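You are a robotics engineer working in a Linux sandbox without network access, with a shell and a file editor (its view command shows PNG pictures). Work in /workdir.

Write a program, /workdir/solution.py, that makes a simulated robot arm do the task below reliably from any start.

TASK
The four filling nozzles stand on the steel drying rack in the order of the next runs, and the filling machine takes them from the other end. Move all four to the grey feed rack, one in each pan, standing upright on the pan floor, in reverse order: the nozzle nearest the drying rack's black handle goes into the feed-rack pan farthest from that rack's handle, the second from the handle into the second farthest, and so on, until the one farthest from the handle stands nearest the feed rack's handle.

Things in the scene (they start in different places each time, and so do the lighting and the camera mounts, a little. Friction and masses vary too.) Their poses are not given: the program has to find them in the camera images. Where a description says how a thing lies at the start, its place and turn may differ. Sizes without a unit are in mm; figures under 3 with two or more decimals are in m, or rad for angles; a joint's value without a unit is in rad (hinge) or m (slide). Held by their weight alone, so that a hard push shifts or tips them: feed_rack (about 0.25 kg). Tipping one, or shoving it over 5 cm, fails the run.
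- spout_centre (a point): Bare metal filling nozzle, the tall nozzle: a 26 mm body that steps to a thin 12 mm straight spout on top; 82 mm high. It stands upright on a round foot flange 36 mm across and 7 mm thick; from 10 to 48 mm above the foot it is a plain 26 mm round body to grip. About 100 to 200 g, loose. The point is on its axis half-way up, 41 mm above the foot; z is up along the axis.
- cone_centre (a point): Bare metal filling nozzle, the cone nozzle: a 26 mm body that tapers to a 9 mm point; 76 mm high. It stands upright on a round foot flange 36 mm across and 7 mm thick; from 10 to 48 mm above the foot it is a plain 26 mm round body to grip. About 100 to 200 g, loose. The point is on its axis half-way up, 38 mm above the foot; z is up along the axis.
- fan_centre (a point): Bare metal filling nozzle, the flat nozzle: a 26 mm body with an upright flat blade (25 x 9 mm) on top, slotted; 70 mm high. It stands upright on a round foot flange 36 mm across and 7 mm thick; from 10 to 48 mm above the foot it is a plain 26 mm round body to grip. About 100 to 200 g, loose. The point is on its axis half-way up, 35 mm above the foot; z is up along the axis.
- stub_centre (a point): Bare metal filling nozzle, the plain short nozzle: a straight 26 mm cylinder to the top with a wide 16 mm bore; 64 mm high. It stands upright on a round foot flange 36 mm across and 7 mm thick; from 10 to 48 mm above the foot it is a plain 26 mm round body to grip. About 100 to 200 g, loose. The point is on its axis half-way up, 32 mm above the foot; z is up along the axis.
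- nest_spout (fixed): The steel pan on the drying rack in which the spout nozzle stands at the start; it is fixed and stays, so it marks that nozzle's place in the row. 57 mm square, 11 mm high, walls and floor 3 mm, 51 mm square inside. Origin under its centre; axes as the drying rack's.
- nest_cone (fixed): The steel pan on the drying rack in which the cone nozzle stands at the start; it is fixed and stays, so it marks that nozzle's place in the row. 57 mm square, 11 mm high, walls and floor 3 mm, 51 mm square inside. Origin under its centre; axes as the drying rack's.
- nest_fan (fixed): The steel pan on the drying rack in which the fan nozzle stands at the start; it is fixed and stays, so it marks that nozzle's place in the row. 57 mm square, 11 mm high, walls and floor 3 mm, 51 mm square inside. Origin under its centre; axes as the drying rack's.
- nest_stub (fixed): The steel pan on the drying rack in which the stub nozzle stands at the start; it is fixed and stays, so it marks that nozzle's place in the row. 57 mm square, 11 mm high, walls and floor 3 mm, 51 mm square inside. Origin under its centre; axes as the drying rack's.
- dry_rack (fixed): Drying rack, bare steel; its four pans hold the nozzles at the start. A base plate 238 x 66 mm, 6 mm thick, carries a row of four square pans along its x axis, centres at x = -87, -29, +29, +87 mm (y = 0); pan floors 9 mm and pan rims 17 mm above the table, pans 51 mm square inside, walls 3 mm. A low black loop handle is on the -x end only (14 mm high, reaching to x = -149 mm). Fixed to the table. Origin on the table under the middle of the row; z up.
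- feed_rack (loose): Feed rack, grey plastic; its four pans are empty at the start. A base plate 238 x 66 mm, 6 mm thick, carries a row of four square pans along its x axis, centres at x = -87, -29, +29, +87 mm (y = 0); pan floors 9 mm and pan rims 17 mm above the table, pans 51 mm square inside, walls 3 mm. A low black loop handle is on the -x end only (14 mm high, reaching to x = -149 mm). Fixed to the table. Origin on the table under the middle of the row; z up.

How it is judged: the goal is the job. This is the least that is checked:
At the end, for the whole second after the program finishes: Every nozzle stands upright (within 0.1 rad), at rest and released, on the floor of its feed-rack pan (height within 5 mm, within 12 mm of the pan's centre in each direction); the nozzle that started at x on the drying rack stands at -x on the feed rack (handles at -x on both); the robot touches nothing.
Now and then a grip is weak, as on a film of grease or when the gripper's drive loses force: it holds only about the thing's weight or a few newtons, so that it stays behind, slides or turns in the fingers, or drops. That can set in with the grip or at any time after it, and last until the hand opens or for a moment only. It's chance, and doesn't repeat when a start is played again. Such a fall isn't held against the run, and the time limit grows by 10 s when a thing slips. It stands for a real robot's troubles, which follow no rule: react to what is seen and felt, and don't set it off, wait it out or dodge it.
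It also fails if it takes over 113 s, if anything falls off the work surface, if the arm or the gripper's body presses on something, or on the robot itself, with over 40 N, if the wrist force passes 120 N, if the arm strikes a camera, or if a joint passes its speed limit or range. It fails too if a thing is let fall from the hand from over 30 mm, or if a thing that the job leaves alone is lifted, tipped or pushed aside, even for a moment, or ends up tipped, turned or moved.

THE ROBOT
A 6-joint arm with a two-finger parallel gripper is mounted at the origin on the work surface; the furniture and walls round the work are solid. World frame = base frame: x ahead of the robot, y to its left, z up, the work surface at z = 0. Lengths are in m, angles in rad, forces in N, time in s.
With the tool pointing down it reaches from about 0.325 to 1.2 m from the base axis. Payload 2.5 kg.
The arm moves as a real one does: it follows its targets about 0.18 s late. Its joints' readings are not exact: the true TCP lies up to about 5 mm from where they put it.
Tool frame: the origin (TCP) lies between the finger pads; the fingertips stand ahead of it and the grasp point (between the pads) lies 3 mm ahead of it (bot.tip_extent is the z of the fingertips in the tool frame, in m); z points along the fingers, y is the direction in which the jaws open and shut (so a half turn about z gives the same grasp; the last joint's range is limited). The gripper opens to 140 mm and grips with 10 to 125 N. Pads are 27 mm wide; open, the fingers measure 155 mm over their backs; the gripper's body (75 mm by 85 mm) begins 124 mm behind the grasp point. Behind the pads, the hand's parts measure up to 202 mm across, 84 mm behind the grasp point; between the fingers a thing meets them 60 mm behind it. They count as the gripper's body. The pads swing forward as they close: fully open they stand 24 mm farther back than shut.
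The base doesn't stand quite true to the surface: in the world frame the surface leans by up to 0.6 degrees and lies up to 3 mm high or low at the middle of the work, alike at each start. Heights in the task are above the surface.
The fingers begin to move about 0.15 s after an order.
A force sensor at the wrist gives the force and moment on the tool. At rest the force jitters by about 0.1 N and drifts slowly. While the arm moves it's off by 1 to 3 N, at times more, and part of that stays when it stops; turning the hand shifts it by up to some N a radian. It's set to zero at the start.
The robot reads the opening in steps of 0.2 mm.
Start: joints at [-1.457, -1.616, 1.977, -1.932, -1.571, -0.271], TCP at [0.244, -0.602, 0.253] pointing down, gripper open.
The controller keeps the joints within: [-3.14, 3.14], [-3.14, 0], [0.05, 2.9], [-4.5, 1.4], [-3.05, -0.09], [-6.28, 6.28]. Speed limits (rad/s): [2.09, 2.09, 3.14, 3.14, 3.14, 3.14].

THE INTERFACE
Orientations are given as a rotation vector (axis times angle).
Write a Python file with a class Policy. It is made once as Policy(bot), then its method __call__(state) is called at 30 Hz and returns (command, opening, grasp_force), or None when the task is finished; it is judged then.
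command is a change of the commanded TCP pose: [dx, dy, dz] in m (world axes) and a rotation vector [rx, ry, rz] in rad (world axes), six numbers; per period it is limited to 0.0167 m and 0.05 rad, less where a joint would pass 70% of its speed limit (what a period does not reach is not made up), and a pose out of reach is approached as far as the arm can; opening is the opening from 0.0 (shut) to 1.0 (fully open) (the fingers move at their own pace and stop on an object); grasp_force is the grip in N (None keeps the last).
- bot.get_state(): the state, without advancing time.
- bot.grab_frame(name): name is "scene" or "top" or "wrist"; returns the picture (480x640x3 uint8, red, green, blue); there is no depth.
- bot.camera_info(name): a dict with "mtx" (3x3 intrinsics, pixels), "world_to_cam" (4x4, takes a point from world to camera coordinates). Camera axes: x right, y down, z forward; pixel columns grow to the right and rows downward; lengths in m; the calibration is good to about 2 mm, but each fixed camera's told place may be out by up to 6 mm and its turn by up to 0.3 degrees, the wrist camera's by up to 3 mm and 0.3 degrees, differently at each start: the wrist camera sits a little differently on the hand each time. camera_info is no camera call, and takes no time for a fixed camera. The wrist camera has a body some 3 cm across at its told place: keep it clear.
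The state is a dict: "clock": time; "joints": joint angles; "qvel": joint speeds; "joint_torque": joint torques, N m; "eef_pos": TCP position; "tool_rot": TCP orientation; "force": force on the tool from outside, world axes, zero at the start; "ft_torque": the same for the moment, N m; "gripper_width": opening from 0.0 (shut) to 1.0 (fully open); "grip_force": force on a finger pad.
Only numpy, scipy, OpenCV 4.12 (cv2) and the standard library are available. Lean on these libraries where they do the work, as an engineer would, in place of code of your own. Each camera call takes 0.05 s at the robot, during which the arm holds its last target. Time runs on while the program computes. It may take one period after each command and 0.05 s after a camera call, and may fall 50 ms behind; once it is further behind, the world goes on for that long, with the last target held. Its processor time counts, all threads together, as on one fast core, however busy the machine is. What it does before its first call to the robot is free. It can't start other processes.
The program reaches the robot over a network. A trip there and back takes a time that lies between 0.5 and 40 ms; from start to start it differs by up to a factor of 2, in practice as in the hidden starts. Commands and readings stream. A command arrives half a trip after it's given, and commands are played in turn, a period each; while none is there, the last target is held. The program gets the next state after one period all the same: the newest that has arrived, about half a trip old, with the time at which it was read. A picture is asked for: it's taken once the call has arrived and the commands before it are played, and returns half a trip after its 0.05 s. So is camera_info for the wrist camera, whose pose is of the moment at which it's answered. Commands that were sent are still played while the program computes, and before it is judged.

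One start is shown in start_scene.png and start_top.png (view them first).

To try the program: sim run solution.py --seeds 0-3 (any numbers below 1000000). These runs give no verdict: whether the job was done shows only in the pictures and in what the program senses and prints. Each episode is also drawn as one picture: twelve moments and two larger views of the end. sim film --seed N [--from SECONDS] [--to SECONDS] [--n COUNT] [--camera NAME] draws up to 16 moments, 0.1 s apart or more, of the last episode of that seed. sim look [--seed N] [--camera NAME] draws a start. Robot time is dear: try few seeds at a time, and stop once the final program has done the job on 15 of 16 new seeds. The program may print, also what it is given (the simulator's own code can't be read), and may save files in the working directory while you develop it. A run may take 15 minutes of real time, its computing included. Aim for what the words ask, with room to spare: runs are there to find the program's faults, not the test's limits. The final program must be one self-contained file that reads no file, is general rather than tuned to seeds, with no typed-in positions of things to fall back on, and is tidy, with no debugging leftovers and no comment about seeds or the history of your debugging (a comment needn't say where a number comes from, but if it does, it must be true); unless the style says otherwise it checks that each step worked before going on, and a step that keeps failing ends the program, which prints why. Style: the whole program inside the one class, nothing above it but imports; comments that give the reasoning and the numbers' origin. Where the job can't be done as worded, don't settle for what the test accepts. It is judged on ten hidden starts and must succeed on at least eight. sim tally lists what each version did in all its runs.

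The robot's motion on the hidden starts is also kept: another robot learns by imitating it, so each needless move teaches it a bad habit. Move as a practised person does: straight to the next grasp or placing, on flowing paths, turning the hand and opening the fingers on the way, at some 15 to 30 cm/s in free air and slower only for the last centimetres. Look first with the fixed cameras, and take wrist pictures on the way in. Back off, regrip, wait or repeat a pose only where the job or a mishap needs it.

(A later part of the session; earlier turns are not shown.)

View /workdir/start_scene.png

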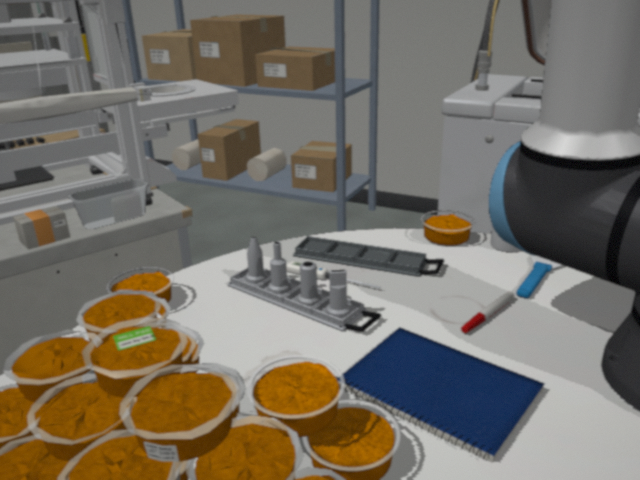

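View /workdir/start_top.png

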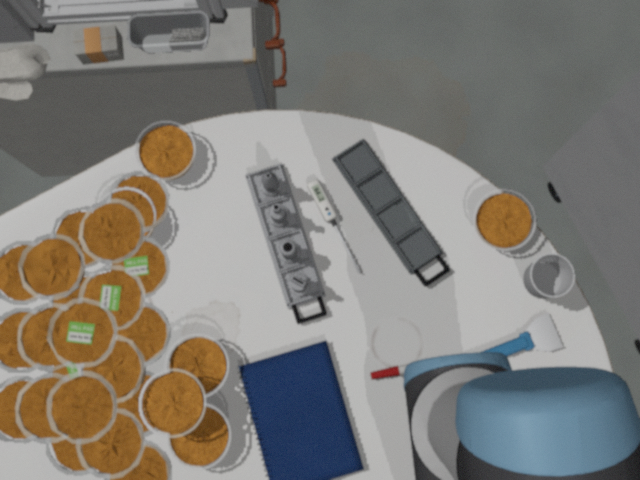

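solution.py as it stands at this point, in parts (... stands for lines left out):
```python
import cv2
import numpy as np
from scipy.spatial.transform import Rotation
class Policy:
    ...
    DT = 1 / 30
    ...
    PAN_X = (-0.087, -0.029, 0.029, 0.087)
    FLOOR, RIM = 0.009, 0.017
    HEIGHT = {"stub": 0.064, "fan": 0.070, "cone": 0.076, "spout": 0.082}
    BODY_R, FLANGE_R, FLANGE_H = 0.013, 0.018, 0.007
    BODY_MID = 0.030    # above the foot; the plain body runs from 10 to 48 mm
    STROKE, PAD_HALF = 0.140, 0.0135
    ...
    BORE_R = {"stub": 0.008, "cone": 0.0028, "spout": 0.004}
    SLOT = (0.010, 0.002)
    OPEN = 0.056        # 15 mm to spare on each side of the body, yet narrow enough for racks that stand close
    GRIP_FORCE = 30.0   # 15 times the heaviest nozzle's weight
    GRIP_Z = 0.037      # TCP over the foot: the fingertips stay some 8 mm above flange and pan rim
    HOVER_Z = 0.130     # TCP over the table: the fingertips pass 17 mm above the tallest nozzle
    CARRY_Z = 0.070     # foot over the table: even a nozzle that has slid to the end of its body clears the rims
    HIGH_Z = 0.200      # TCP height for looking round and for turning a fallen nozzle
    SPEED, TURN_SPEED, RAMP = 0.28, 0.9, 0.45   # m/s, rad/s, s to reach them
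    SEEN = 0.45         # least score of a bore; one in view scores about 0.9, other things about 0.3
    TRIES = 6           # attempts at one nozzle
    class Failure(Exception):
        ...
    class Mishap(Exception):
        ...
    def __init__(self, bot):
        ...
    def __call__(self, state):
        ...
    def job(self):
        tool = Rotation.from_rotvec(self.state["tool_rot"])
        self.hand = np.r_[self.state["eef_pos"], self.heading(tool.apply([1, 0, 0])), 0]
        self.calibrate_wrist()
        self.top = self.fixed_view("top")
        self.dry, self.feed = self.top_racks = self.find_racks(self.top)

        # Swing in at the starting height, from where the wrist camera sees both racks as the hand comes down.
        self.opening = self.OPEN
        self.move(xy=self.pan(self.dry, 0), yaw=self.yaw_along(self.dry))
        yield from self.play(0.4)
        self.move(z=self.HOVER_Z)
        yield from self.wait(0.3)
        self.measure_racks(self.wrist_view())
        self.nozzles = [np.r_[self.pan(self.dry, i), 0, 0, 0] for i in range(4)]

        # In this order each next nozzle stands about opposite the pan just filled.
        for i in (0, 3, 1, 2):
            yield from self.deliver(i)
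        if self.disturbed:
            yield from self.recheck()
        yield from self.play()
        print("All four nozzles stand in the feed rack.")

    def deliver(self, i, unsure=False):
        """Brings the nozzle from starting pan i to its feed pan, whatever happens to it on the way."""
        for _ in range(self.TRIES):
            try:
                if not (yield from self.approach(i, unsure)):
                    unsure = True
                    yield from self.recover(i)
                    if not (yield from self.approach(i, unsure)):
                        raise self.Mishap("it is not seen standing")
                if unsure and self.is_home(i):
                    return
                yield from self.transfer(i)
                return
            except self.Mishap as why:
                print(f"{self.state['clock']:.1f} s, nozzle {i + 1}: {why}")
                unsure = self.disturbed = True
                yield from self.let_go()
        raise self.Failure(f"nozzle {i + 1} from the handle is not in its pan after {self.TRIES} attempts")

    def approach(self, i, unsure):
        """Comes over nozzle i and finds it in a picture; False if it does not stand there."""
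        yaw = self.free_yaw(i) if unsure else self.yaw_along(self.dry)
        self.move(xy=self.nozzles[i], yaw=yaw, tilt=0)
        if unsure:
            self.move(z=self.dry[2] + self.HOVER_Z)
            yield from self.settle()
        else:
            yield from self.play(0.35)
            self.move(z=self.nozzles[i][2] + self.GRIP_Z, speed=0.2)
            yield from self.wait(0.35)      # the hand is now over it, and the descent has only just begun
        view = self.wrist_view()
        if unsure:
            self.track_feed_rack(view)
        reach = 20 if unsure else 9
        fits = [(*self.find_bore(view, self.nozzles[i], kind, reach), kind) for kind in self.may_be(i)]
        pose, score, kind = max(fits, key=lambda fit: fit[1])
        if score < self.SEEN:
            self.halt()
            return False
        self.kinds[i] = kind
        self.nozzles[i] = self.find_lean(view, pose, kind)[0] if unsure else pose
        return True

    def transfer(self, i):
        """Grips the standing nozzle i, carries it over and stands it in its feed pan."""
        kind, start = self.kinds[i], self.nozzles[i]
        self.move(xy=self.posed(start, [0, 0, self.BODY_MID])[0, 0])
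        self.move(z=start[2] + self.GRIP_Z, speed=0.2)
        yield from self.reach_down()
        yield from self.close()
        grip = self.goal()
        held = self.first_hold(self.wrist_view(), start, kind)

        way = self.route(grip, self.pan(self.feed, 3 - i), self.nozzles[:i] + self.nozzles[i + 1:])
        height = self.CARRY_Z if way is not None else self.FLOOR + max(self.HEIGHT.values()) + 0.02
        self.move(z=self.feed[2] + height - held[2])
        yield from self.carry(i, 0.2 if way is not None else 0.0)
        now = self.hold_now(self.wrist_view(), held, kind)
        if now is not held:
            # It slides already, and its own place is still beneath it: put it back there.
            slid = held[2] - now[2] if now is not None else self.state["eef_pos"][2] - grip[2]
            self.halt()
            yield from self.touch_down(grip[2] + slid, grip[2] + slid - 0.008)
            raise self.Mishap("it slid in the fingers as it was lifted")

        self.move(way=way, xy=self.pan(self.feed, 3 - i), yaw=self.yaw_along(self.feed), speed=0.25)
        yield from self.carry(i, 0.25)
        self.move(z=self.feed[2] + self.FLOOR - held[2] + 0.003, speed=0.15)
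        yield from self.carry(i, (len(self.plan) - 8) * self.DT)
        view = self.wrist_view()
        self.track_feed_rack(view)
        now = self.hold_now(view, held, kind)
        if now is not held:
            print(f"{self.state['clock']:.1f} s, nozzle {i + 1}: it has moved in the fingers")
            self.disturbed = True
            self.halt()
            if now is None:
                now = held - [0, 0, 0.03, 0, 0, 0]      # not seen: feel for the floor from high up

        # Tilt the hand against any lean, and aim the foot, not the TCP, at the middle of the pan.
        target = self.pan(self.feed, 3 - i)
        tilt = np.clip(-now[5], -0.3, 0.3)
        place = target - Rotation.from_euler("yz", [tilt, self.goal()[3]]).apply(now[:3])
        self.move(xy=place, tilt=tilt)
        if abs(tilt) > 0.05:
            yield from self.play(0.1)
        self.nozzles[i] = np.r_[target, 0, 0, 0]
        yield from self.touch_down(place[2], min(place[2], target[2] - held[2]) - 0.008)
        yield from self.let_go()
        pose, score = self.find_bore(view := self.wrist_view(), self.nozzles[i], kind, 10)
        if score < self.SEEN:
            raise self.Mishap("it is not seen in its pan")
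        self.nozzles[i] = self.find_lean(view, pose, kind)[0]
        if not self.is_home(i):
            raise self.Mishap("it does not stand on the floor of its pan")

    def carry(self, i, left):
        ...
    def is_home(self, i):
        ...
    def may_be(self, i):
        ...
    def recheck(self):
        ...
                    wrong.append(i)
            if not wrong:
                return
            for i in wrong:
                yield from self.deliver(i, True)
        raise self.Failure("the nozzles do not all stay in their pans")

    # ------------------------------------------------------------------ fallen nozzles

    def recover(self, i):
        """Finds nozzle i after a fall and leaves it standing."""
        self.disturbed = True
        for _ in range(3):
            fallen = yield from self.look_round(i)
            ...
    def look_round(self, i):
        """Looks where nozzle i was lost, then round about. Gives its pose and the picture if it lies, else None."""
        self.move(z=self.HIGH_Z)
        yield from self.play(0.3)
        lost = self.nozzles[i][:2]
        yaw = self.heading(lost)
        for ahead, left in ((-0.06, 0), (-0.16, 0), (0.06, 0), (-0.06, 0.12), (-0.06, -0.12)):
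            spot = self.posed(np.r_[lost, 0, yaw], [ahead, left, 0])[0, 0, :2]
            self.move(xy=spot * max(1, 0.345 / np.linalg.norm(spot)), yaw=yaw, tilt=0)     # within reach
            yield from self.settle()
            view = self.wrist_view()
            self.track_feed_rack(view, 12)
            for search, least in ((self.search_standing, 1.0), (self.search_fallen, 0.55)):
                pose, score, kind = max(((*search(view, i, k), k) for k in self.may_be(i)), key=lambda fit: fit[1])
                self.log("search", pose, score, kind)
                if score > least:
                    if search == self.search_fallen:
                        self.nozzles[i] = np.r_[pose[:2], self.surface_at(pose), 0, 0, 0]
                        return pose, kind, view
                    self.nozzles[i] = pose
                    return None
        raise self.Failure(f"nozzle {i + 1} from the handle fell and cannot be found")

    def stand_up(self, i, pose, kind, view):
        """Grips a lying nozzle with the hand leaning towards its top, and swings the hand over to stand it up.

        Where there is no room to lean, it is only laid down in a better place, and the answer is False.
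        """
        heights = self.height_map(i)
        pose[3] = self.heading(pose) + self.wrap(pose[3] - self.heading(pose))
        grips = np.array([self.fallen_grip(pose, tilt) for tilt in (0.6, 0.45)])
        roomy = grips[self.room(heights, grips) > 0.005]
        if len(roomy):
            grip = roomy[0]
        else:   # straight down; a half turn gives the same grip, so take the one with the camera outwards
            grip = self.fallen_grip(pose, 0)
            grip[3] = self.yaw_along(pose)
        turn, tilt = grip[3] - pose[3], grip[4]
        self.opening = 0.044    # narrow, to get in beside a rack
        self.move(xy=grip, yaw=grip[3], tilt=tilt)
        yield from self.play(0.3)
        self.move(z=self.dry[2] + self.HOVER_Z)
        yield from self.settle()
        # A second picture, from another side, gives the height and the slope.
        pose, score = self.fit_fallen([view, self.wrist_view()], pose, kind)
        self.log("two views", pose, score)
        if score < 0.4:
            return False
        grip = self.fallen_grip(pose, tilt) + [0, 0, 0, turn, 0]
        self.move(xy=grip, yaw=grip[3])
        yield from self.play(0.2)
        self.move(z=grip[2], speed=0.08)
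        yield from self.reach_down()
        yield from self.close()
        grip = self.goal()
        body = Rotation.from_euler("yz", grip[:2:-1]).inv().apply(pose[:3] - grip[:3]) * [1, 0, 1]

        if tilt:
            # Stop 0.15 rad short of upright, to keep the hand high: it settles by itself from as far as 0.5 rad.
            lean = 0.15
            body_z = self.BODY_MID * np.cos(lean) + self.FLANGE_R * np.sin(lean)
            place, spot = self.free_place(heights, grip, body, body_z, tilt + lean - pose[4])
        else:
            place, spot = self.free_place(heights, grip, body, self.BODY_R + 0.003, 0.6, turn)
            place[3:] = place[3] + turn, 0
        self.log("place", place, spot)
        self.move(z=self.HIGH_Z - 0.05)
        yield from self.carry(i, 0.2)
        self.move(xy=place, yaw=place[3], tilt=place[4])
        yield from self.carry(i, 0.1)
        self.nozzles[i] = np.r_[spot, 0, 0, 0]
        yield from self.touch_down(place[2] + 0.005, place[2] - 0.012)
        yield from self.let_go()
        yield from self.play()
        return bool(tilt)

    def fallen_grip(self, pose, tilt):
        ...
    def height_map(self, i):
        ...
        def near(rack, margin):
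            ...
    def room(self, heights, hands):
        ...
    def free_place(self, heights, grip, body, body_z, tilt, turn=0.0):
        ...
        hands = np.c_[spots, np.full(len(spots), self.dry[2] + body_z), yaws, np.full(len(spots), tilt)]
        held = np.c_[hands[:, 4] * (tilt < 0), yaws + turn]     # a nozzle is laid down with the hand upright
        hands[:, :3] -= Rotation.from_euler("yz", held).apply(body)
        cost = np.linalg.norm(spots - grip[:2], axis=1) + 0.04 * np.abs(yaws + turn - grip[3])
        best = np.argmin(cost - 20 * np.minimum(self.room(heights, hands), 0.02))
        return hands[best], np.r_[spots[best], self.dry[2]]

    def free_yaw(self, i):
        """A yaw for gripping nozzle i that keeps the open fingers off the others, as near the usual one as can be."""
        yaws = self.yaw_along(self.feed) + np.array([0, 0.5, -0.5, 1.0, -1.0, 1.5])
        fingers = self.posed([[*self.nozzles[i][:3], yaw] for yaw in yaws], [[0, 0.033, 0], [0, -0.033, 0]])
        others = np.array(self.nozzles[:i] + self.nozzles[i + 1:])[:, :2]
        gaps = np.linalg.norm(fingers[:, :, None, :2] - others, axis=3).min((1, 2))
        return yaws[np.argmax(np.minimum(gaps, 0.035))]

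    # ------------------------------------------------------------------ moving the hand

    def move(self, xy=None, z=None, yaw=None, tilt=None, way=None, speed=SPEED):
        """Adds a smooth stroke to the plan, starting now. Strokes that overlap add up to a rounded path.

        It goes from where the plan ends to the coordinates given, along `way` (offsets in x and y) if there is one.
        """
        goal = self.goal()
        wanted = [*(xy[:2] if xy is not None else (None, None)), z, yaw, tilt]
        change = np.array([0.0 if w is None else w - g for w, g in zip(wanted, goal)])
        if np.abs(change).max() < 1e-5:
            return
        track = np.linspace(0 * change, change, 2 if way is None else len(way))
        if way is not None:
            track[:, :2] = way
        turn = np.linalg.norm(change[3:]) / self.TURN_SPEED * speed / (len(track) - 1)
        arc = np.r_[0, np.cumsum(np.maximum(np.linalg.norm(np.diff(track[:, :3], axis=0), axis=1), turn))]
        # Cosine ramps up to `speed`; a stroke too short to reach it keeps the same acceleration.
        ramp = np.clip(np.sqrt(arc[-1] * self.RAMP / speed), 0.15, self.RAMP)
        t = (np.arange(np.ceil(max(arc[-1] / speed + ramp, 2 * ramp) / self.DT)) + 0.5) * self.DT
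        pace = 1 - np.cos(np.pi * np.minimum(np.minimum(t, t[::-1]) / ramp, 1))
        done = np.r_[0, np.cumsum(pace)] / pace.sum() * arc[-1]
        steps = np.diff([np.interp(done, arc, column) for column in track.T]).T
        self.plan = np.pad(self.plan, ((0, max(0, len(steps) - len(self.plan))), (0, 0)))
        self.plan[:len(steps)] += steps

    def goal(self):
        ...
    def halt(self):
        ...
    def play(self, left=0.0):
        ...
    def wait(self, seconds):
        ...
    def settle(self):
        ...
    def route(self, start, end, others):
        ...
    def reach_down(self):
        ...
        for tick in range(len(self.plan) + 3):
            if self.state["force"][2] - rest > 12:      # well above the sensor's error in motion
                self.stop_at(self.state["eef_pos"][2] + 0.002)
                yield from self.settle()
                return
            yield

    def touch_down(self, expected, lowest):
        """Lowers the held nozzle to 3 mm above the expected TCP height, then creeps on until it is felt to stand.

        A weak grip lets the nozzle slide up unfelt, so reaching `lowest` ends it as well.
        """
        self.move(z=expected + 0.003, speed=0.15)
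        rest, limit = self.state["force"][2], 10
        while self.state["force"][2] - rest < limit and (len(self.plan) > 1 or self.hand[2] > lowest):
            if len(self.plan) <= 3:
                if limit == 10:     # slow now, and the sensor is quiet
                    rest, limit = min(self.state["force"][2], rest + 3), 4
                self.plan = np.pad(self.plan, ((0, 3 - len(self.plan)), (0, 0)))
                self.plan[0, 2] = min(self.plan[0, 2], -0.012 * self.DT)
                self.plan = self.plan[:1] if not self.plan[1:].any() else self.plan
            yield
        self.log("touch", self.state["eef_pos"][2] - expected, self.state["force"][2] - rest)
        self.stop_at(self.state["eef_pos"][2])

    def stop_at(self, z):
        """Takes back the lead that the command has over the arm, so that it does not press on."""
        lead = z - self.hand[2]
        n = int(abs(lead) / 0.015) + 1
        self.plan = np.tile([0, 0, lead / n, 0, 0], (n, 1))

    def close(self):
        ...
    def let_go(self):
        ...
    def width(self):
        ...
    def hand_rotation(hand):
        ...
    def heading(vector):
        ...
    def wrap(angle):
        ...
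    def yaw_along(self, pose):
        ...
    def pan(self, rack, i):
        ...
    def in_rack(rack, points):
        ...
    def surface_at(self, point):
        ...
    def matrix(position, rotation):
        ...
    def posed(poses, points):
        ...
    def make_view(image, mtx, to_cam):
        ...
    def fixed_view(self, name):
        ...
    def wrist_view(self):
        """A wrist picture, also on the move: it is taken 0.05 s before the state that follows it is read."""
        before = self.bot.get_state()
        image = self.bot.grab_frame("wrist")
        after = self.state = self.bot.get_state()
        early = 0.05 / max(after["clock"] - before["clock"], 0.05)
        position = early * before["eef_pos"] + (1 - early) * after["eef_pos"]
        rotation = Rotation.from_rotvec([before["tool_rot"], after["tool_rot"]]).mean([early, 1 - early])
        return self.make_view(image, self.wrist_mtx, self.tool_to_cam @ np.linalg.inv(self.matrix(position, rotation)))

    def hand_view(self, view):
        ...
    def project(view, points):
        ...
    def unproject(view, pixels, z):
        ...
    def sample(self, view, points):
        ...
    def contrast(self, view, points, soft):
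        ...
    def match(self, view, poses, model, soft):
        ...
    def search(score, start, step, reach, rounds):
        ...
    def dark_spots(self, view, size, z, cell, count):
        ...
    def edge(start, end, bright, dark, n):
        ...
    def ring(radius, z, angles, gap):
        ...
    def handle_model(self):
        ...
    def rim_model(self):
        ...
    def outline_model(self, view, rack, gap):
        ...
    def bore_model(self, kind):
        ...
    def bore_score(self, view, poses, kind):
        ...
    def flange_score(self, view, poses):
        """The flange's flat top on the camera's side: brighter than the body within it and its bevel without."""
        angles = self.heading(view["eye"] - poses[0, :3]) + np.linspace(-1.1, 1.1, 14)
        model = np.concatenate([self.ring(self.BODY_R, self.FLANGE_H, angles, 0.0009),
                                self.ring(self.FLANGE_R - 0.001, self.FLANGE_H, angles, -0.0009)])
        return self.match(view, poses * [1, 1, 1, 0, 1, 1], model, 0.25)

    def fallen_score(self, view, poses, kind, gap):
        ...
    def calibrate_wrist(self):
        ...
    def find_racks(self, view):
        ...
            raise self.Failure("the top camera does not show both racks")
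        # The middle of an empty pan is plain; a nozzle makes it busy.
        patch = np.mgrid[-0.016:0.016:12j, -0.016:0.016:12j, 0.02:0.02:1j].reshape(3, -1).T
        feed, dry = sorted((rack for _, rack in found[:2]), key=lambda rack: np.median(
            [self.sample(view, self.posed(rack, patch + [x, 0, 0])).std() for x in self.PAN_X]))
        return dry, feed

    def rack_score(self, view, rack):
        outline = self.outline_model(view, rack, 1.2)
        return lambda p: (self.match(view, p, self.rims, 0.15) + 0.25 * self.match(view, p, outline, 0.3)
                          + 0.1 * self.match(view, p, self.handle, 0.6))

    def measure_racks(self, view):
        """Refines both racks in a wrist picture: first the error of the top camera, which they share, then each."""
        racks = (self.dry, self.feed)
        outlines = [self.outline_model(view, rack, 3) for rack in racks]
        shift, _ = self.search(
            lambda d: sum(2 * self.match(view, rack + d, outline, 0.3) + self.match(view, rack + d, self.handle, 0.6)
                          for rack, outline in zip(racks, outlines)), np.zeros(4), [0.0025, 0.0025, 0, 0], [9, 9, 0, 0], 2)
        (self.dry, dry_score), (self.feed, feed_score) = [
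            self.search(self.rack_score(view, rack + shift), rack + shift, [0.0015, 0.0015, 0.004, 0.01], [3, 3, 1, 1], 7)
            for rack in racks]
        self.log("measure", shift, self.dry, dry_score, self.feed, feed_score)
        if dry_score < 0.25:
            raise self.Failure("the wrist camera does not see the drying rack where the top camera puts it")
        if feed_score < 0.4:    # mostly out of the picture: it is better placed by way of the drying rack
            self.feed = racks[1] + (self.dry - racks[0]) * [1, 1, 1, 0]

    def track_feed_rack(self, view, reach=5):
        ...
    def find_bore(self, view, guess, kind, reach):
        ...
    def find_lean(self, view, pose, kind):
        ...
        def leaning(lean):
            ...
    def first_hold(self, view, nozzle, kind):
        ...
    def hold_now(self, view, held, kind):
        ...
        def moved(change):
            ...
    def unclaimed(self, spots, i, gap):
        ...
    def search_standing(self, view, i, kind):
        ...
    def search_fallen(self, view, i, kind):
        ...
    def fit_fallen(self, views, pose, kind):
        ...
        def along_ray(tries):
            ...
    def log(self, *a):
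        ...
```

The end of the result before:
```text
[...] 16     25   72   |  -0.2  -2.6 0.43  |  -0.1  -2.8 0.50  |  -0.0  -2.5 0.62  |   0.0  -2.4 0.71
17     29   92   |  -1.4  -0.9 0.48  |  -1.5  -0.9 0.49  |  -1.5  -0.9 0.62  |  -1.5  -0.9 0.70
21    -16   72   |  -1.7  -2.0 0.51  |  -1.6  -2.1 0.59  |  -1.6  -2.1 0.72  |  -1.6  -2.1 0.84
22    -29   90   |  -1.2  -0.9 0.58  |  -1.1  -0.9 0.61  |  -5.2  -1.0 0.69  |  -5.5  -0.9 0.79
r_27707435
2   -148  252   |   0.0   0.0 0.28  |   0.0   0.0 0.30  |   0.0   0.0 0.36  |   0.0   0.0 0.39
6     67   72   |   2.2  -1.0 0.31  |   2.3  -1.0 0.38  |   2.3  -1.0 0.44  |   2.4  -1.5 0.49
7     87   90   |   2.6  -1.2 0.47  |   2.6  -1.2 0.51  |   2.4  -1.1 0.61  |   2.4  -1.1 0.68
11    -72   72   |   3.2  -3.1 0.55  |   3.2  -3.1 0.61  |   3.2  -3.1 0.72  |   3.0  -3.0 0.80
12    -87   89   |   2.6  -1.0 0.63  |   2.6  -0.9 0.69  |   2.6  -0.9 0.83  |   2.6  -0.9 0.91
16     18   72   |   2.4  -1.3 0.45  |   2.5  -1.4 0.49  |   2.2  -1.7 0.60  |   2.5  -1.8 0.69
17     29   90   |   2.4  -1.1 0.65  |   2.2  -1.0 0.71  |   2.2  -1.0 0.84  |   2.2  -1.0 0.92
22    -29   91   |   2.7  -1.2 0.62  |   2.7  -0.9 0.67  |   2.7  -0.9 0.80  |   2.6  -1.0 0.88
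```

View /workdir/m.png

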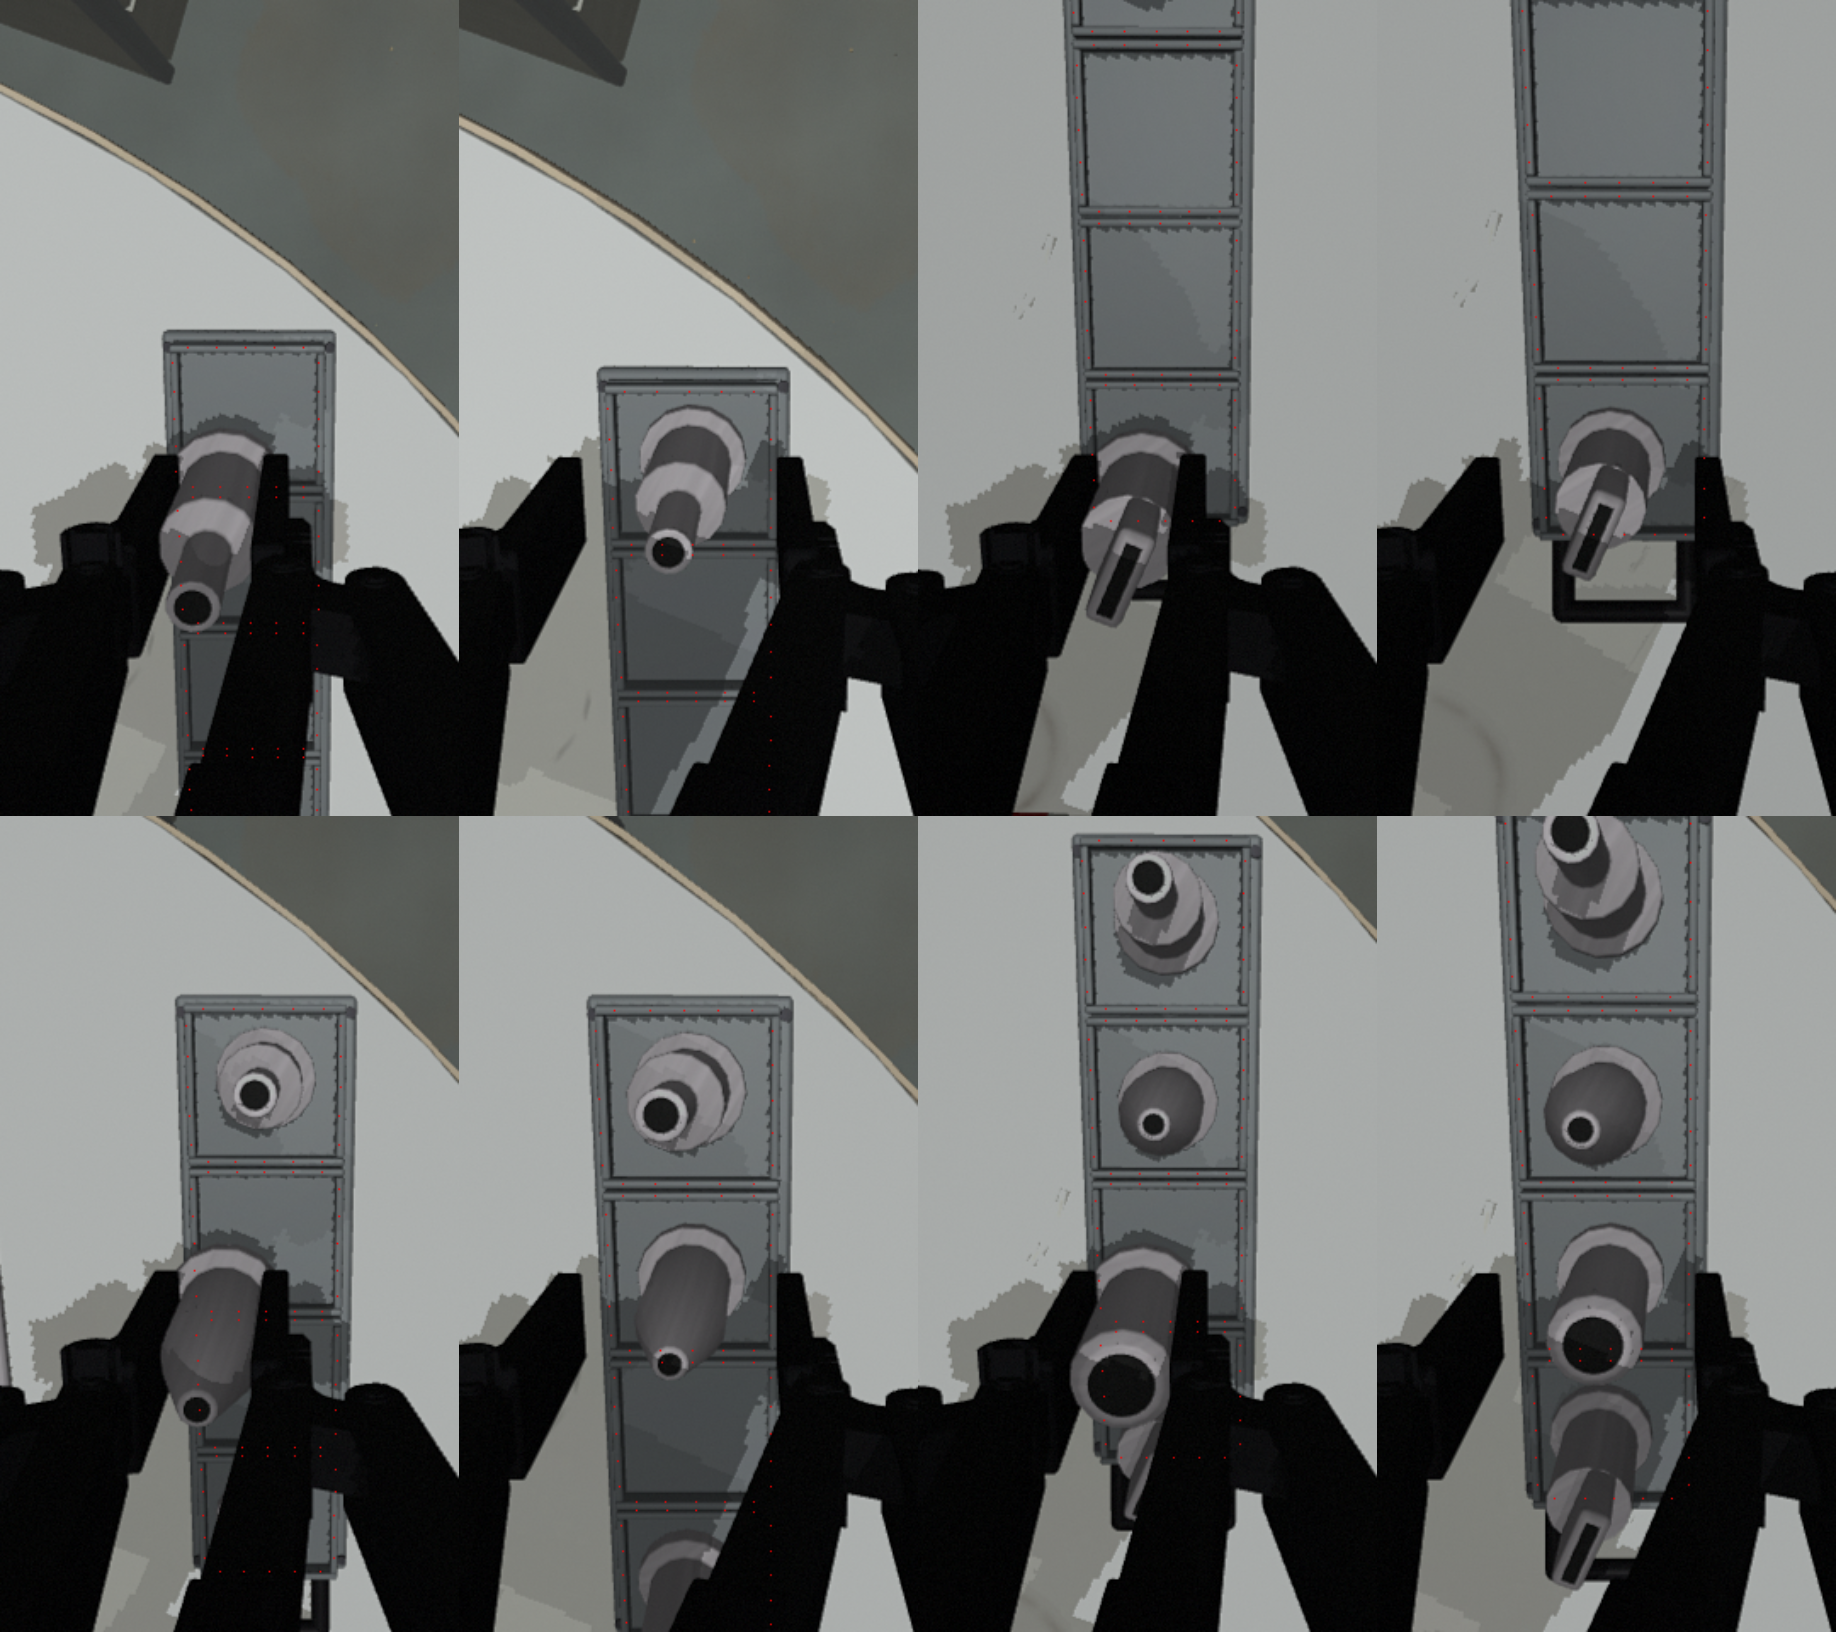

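```bash
cd /workdir; cat > ed.py <<'E'
import re
def load(): return open('/workdir/solution.py').read()
def fn(s,name,new):
    m=re.search(r'(    @staticmethod\n)?    def %s\(.*?(?=\n\n    (def |@|# ---)|\Z)'%name,s,re.S); assert m,name
    return s[:m.start()]+new.strip('\n')+s[m.end():]
def rep(s,a,b):
    assert s.count(a)==1,(s.count(a),a); return s.replace(a,b)
def save(s): open('/workdir/solution.py','w').write(s.rstrip('\n')+'\n')
E
cat > e1.py <<'E'
from ed import *
s=load()
s=rep(s,'''        if self.disturbed:
            yield from self.recheck()
        yield from self.play()
''','''        yield from self.final_check()
''')
s=fn(s,'deliver','''
    def deliver(self, i, unsure=False):
        """Brings the nozzle from starting pan i to its feed pan, whatever happens to it on the way."""
        for _ in range(self.TRIES):
            try:
                if unsure or not (yield from self.approach(i)):
                    yield from self.find_again(i)
                    if self.is_home(i):
                        return
                yield from self.transfer(i)
                return
            except self.Mishap as why:
                print(f"{self.state['clock']:.1f} s, nozzle {i + 1} from the handle: {why}")
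                unsure = self.disturbed = True
                self.halt()
                yield from self.open()
        raise self.Failure(f"nozzle {i + 1} from the handle is not in its pan after {self.TRIES} attempts")
''')
s=fn(s,'approach','''
    def approach(self, i):
        """Comes down towards nozzle i in its drying pan and finds it on the way; False if it is not seen there."""
        self.move(xy=self.nozzles[i], yaw=self.yaw_along(self.dry))
        yield from self.play(0.35)
        self.move(z=self.nozzles[i][2] + self.GRIP_Z, speed=0.2)
        yield from self.wait(0.35)      # the hand is now over it, and the descent has only just begun
        view = self.wrist_view()
        if self.identify(view, i, 9) and not (self.disturbed and self.leans(view, i)):
            return True
        self.halt()
        return False

    def identify(self, view, i, reach):
        """Finds nozzle i within `reach` mm of where it is thought to stand, and which kind it is."""
        fits = [(*self.find_bore(view, self.nozzles[i], kind, reach), kind) for kind in self.may_be(i)]
        pose, score, kind = max(fits, key=lambda fit: fit[1])
        self.log("identify", i, kind, score, (pose - self.nozzles[i])[:2] * 1e3)
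        if score >= self.SEEN:
            self.nozzles[i], self.kinds[i] = pose, kind
        return score >= self.SEEN

    def leans(self, view, i):
        """Adds its lean to the pose of a nozzle just identified, and says whether it is past the task's 0.1 rad."""
        self.nozzles[i] = self.find_lean(view, self.nozzles[i], self.kinds[i])[0]
        return np.hypot(*self.nozzles[i][4:]) > 0.1
''')
a=s.index('        way = self.route(grip'); b=s.index('        self.move(way=way')
s=s[:a]+'''        way = self.route(grip, self.pan(self.feed, 3 - i), self.nozzles[:i] + self.nozzles[i + 1:])
        height = self.CARRY_Z if way is not None else self.FLOOR + max(self.HEIGHT.values()) + 0.02
        self.move(z=self.feed[2] + height - held[2])
        yield from self.lift(i, grip[2], held, 0.3 if way is not None else 0.1)
'''+s[b:]
s=rep(s,'''        yield from self.let_go()
        pose, score = self.find_bore(view := self.wrist_view(), self.nozzles[i], kind, 10)
        if score < self.SEEN:
            raise self.Mishap("it is not seen in its pan")
        self.nozzles[i] = self.find_lean(view, pose, kind)[0]
        if not self.is_home(i):
            raise self.Mishap("it does not stand on the floor of its pan")
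''','''        yield from self.open()
        yield from self.rise()
        view = self.wrist_view()
        if not self.identify(view, i, 10) or self.leans(view, i) or not self.is_home(i):
            raise self.Mishap("it does not stand on the floor of its pan")

    def lift(self, i, grip_z, held, left):
        """Plays the lift until `left` s remain. A nozzle that does not come along is put back where it stood."""
        firm = True
        while firm and len(self.plan) * self.DT > left + 1e-6:
            yield
            firm = self.state["grip_force"] > 0.5 * self.GRIP_FORCE
        slid = 0.0
        if firm:
            view = self.wrist_view()
            now = self.hold_now(view, held, self.kinds[i])
            if now is held:
                return
            rise = view["tcp"][2] - grip_z
            slid = rise if now is None else held[2] - now[2]
            if slid > rise - 0.002:
                raise self.Mishap("it stayed behind")
        self.plan = self.plan[:0]
        yield from self.touch_down(grip_z + slid, grip_z - 0.003)
        raise self.Mishap("it slid in the fingers" if firm else "the grip gave way")
''')
s=rep(s,'''nozzle {i + 1}: it has moved''','''nozzle {i + 1} from the handle: it has moved''')
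s=fn(s,'recheck','''
    def final_check(self):
        """Sees all four still in their pans as the hand comes to rest, and puts right any that was knocked."""
        for _ in range(3):
            # Over the second pan, which is the last to be filled, every top is in view between the fingers.
            yield from self.go_over(self.pan(self.feed, 1), self.yaw_along(self.feed))
            yield from self.rise(0.0)
            view = self.wrist_view()
            wrong = []
            for i, kind in enumerate(self.kinds):
                pose, score = self.find_bore(view, self.nozzles[i], kind, 4)
                self.log("final", i, score, (pose - self.nozzles[i])[:2] * 1e3)
                if score < self.SEEN:
                    wrong.append(i)
            if not wrong:
                return
            self.disturbed = True
            for i in wrong:
                yield from self.deliver(i, unsure=True)
            if all(self.is_home(i) for i in range(4)) and not self.handled:
                return
        raise self.Failure("the nozzles do not all stay in their pans")
'''.replace('''            if all(self.is_home(i) for i in range(4)) and not self.handled:
                return
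''',''))
s=rep(s,"# ------------------------------------------------------------------ fallen nozzles","# ------------------------------------------------------------------ after a mishap")
s=fn(s,'recover','''
    def find_again(self, i):
        """Finds nozzle i wherever it has got to, stands it up if it lies, and ends with the hand over it."""
        self.disturbed = True
        for _ in range(5):
            yield from self.go_over(self.nozzles[i], self.free_yaw(i))
            yield from self.settle()
            view = self.wrist_view()
            if self.identify(view, i, 20):
                self.leans(view, i)
                self.track_feed_rack(view)
                yield from self.go_over(self.nozzles[i], self.free_yaw(i))
                return
            fallen = yield from self.look_round(i)
            if fallen:
                yield from self.stand_up(i, *fallen)
        raise self.Mishap("it could not be stood up")
''')
s=rep(s,'''        Where there is no room to lean, it is only laid down in a better place, and the answer is False.''','''        Where there is no room to lean, it is only laid down in a better place.''')
s=rep(s,'''        if score < 0.4:
            return False''','''        if score < 0.4:
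            return''')
s=rep(s,'''        yield from self.let_go()
        yield from self.play()
        return bool(tilt)''','''        yield from self.open()
        yield from self.rise(0.0)''')
s=fn(s,'free_yaw','''
    def free_yaw(self, i):
        """A yaw for gripping nozzle i that keeps the open fingers off the others, as near the usual one as can be."""
        rack = min(self.dry, self.feed, key=lambda rack: abs(self.in_rack(rack, self.nozzles[i])[1]))
        yaws = self.yaw_along(rack) + np.array([0, 0.5, -0.5, 1.0, -1.0, 1.5])
        fingers = self.posed([[*self.nozzles[i][:3], yaw] for yaw in yaws], [[0, 0.033, 0], [0, -0.033, 0]])
        others = np.array(self.nozzles[:i] + self.nozzles[i + 1:])[:, :2]
        gaps = np.linalg.norm(fingers[:, :, None, :2] - others, axis=3).min((1, 2))
        return yaws[np.argmax(np.minimum(gaps, 0.033))]
''')
s=rep(s,'''        steps = np.diff([np.interp(done, arc, column) for column in track.T]).T
        self.plan = np.pad(self.plan, ((0, max(0, len(steps) - len(self.plan))), (0, 0)))
        self.plan[:len(steps)] += steps
''','''        self.add(np.diff([np.interp(done, arc, column) for column in track.T]).T)

    def add(self, steps, delay=0):
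        self.plan = np.pad(self.plan, ((0, max(0, delay + len(steps) - len(self.plan))), (0, 0)))
        self.plan[delay:delay + len(steps)] += steps
''')
s=fn(s,'touch_down','''
    def touch_down(self, expected, lowest):
        """Lowers the held nozzle to just above the expected TCP height, then creeps on until it is felt to stand.

        A weak grip lets the nozzle slide up unfelt, so reaching `lowest` ends it as well.
        """
        self.move(z=expected + 0.005, speed=0.15)   # the heights are good to about 4 mm
        fast, creep = len(self.plan), 0.012 * self.DT
        self.add(np.tile([0, 0, -creep, 0, 0], (int((self.goal()[2] - lowest) / creep), 1)), max(0, fast - 4))
        rest = self.state["force"][2]
        for tick in range(len(self.plan) + 5):
            if tick == fast:    # the sensor, up to 3 N off in motion, is quiet from here on
                rest = min(self.state["force"][2], rest + 3)
            if self.state["force"][2] - rest > (10 if tick < fast else 4):
                break
            yield
        self.log("touch", self.state["eef_pos"][2] - expected, self.state["force"][2] - rest)
        self.stop_at(self.state["eef_pos"][2])
        yield from self.play(self.DT)
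''')
s=fn(s,'let_go','''
    def open(self):
        if self.opening == 0:
            self.opening = self.OPEN
            yield from self.wait(0.2)   # they start 0.15 s late, and the arm follows later still
        self.opening = self.OPEN

    def rise(self, left=0.3):
        """Goes up until the fingertips are clear of the nozzles; with 0.3 s left, the next stroke may begin."""
        self.move(z=max(self.goal()[2], self.feed[2] + self.HOVER_Z))
        yield from self.play(left)

    def go_over(self, point, yaw):
        """Brings the open hand upright over a point, above the nozzles, unless it is about there already."""
        if np.linalg.norm(self.goal()[:2] - point[:2]) > 0.01 or np.abs(self.goal()[3:] - [yaw, 0]).max() > 0.2:
            yield from self.rise(0.2)
            self.move(xy=point, z=self.feed[2] + self.HOVER_Z, yaw=yaw, tilt=0)
            yield from self.play()
''')
s=rep(s,'''        return self.make_view(image, self.wrist_mtx, self.tool_to_cam @ np.linalg.inv(self.matrix(position, rotation)))''',
'''        to_cam = self.tool_to_cam @ np.linalg.inv(self.matrix(position, rotation))
        return dict(self.make_view(image, self.wrist_mtx, to_cam), tcp=position)''')
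s=fn(s,'rack_score','''
    def fit_rack(self, view, rack, reach, stages):
        """Refines a rack in a wrist picture within `reach` mm. The stages are steps in height and yaw, or None.

        Neighbouring rims lie only 4 mm apart, so x and y are scanned finely.
        """
        outline = self.outline_model(view, rack, 1.2)

        def score(poses):   # the rims count even at the faint contrast they have in the hand's shadow
            return (self.match(view, poses, self.rims, 0.06) + 0.4 * self.match(view, poses, outline, 0.2)
                    + 0.15 * self.match(view, poses, self.handle, 0.6))
        n = round(reach / 0.75)
        for dz, dyaw in stages:
            rack, _ = self.search(score, rack, [0.00075, 0.00075, 0, 0], [n, n, 0, 0], 1)
            rack, best = self.search(score, rack, [0.0006, 0.0006, dz, dyaw], [1, 1, 2 * (dz > 0), 2 * (dyaw > 0)], 3)
        return rack, best
'''.replace("The stages are steps in height and yaw, or None.","Each stage gives a step in height and one in yaw."))
s=rep(s,'''        (self.dry, dry_score), (self.feed, feed_score) = [
            self.search(self.rack_score(view, rack + shift), rack + shift, [0.0015, 0.0015, 0.004, 0.01], [3, 3, 1, 1], 7)
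            for rack in racks]
''','''        (self.dry, dry_score), (self.feed, feed_score) = [
            self.fit_rack(view, rack + shift, 4.5, [(0.002, 0.006), (0.001, 0.003)]) for rack in racks]
''')
s=rep(s,"dry_score < 0.25","dry_score < 0.3"); s=rep(s,"feed_score < 0.4:","feed_score < 0.45:")
s=fn(s,'track_feed_rack','''
    def track_feed_rack(self, view, reach=7):
        """The feed rack is loose, and the arm's error varies from place to place: find it again close by."""
        stages = [(0, 0.012), (0, 0.004)] if reach > 7 else [(0, 0)]    # only a fall can have turned it
        rack, score = self.fit_rack(view, self.feed, reach, stages)
        self.log("track", (rack - self.feed) * 1e3, score)
        if score > 0.3:
            for i, nozzle in enumerate(self.nozzles):   # those already in it go along
                if self.is_home(i):
                    nozzle[:2] = self.posed(rack, [*self.in_rack(self.feed, nozzle), 0])[0, 0, :2]
            self.feed = rack
''')
s=rep(s,"self.track_feed_rack(view, 12)","self.track_feed_rack(view, 15)")
s=rep(s,"model, 0.25)","model, 0.08)")
save(s)
E
python3 e1.py && cat > t6.py <<'E'
import pickle,numpy as np,cv2,time,glob
from solution import Policy
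np.set_printoptions(precision=2,suppress=True,linewidth=220)
P=Policy(None)
def mk(V): return P.make_view(V['im'],V['K'],V['T'])
for f in sorted(glob.glob('d/r_*')):
    D=pickle.load(open(f,'rb')); r=D['feed']; print(f)
    P.dry,P.feed=P.find_racks(mk(D['v'][1])); t=time.time(); P.measure_racks(mk(D['v'][2])); print(' overview',round(time.time()-t,3),(P.dry-D['dry'])*1e3,(P.feed-r)*1e3)
    r=P.feed; s=''; l=''
    for j,V in enumerate(D['v']):
        x,y=P.in_rack(r,V['st']['eef_pos'])
        if j<3 or j>25 or abs(y)>.03: continue
        v=mk(V); p,q=P.fit_rack(v,r,7,[(0,0)]); d=P.in_rack(r,p)*1e3; s+=f' | {d[0]:4.1f} {d[1]:4.1f} {q:.2f}'
        if V['st']['gripper_width']>.3:
            g=np.r_[P.pan(r,int(np.argmin(abs(x-np.array(P.PAN_X))))),0,0,0]
            pose,sc,k=max(((*P.find_bore(v,g,k,9),k) for k in P.HEIGHT),key=lambda t:t[1]); pp,fs=P.find_lean(v,pose,k); l+=f' | {k} {sc:.2f} {pp[4:]} {fs:.2f}'
    print(s);print(l)
E
python3 t6.py
```

```text
d/r_23760778.pkl
 overview 0.069 [ 0.18 -0.08  0.9  -1.37] [ 0.25 -0.16 -0.65 -1.26]
 | -0.1 -2.1 0.42 | -2.2 -0.7 0.45 | -2.4 -1.2 0.71 | -1.6  0.0 0.81 | -0.3 -2.5 0.60 | -1.5 -0.4 0.59 | -2.1 -1.8 0.75 | -1.4 -0.6 0.73
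 | spout 0.94 [0.   0.02] 0.96 | stub 0.94 [0.   0.01] 0.97 | fan 0.92 [0.   0.02] 0.97 | cone 0.92 [0.   0.02] 0.93
d/r_27707435.pkl
 overview 0.07 [-0.17  0.06 -0.32  2.21] [ 0.99 -1.46 -1.7   1.09]
 |  1.8  5.2 0.36 |  1.2  0.8 0.56 |  2.7 -1.2 0.73 |  2.1  1.1 0.81 |  2.1  0.0 0.61 |  1.3  1.1 0.70 |  1.9  0.3 0.69 |  2.1  0.7 0.78
 | cone 0.92 [-0.    0.01] 0.98 | fan 0.89 [-0.01  0.01] 0.98 | spout 0.93 [-0.01  0.01] 0.97 | stub 0.91 [-0.01  0.01] 0.98
d/r_39369447.pkl
 overview 0.068 [-0.06  0.1  -0.41  0.64] [0.09 0.11 0.62 0.15]
 |  1.1  0.4 0.60 |  0.5  0.5 0.61 | -0.1  0.4 0.75 | -0.1  0.8 0.95 |  4.7  0.0 0.64 |  0.6  0.4 0.71 | -0.1 -0.2 0.69 |  0.5  0.4 0.88
 | fan 0.89 [-0.    0.02] 0.99 | cone 0.95 [0.   0.01] 0.99 | spout 0.95 [-0.    0.02] 0.99 | stub 0.95 [0.   0.01] 0.99
d/r_595694249.pkl
 overview 0.065 [ 0.1  -0.07  1.14  0.86] [-0.37 -1.37 -1.    0.18]
 | -0.2  0.9 0.41 | -0.1  1.0 0.45 |  0.6  1.5 0.68 |  0.7  1.6 0.69 |  0.7  1.3 0.51 |  0.6  1.4 0.52 |  0.5  1.1 0.74 |  1.3  1.5 0.63
 | spout 0.97 [-0.01  0.01] 0.99 | fan 0.97 [0.   0.01] 0.99 | cone 0.96 [0.   0.01] 1.00 | stub 0.97 [0. 0.] 1.00
d/r_597832485.pkl
 overview 0.067 [ 0.15 -0.06  0.92  0.04] [-1.35 -0.48  0.15 -1.48]
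 |  1.9  1.0 0.52 |  1.6  1.1 0.54 | -2.4 -0.0 0.63 |  1.3  0.4 0.85 |  1.4  0.6 0.58 |  1.2  1.2 0.61 |  1.7  0.3 0.66 |  1.0  0.8 0.75
 | fan 0.92 [-0.    0.02] 0.99 | spout 0.96 [-0.01  0.01] 0.99 | stub 0.96 [0.   0.01] 0.99 | cone 0.96 [0.   0.01] 0.99
d/r_607852146.pkl
 overview 0.065 [ 0.01 -0.11  0.9  -1.48] [ 4.13 -0.36 -0.21 -0.31]
 |  0.2  1.4 0.48 |  0.1  1.3 0.53 |  0.1  2.4 0.70 |  0.1  2.4 0.76 |  0.4  1.7 0.58 |  0.5  1.9 0.62 |  0.3  1.9 0.69 |  0.2  1.9 0.71
 | stub 0.90 [0.   0.02] 0.97 | spout 0.90 [0.   0.02] 0.97 | fan 0.87 [0.   0.02] 0.98 | cone 0.90 [0.01 0.02] 0.97
d/r_643525803.pkl
 overview 0.068 [ 0.06  0.17 -0.28  0.8 ] [-2.38 -0.31  0.01 -7.42]
 |  2.1 -0.8 0.41 |  2.5 -0.2 0.49 |  2.6 -0.7 0.56 |  3.0 -0.6 0.68 |  2.6 -0.3 0.50 |  2.7 -0.5 0.58 |  2.4 -0.5 0.56 |  2.4 -0.3 0.68
 | spout 0.92 [0.   0.02] 0.62 | fan 0.88 [-0.01  0.02] 0.62 | stub 0.91 [-0.01  0.02] 0.63 | cone 0.91 [-0.01  0.02] 0.59
```

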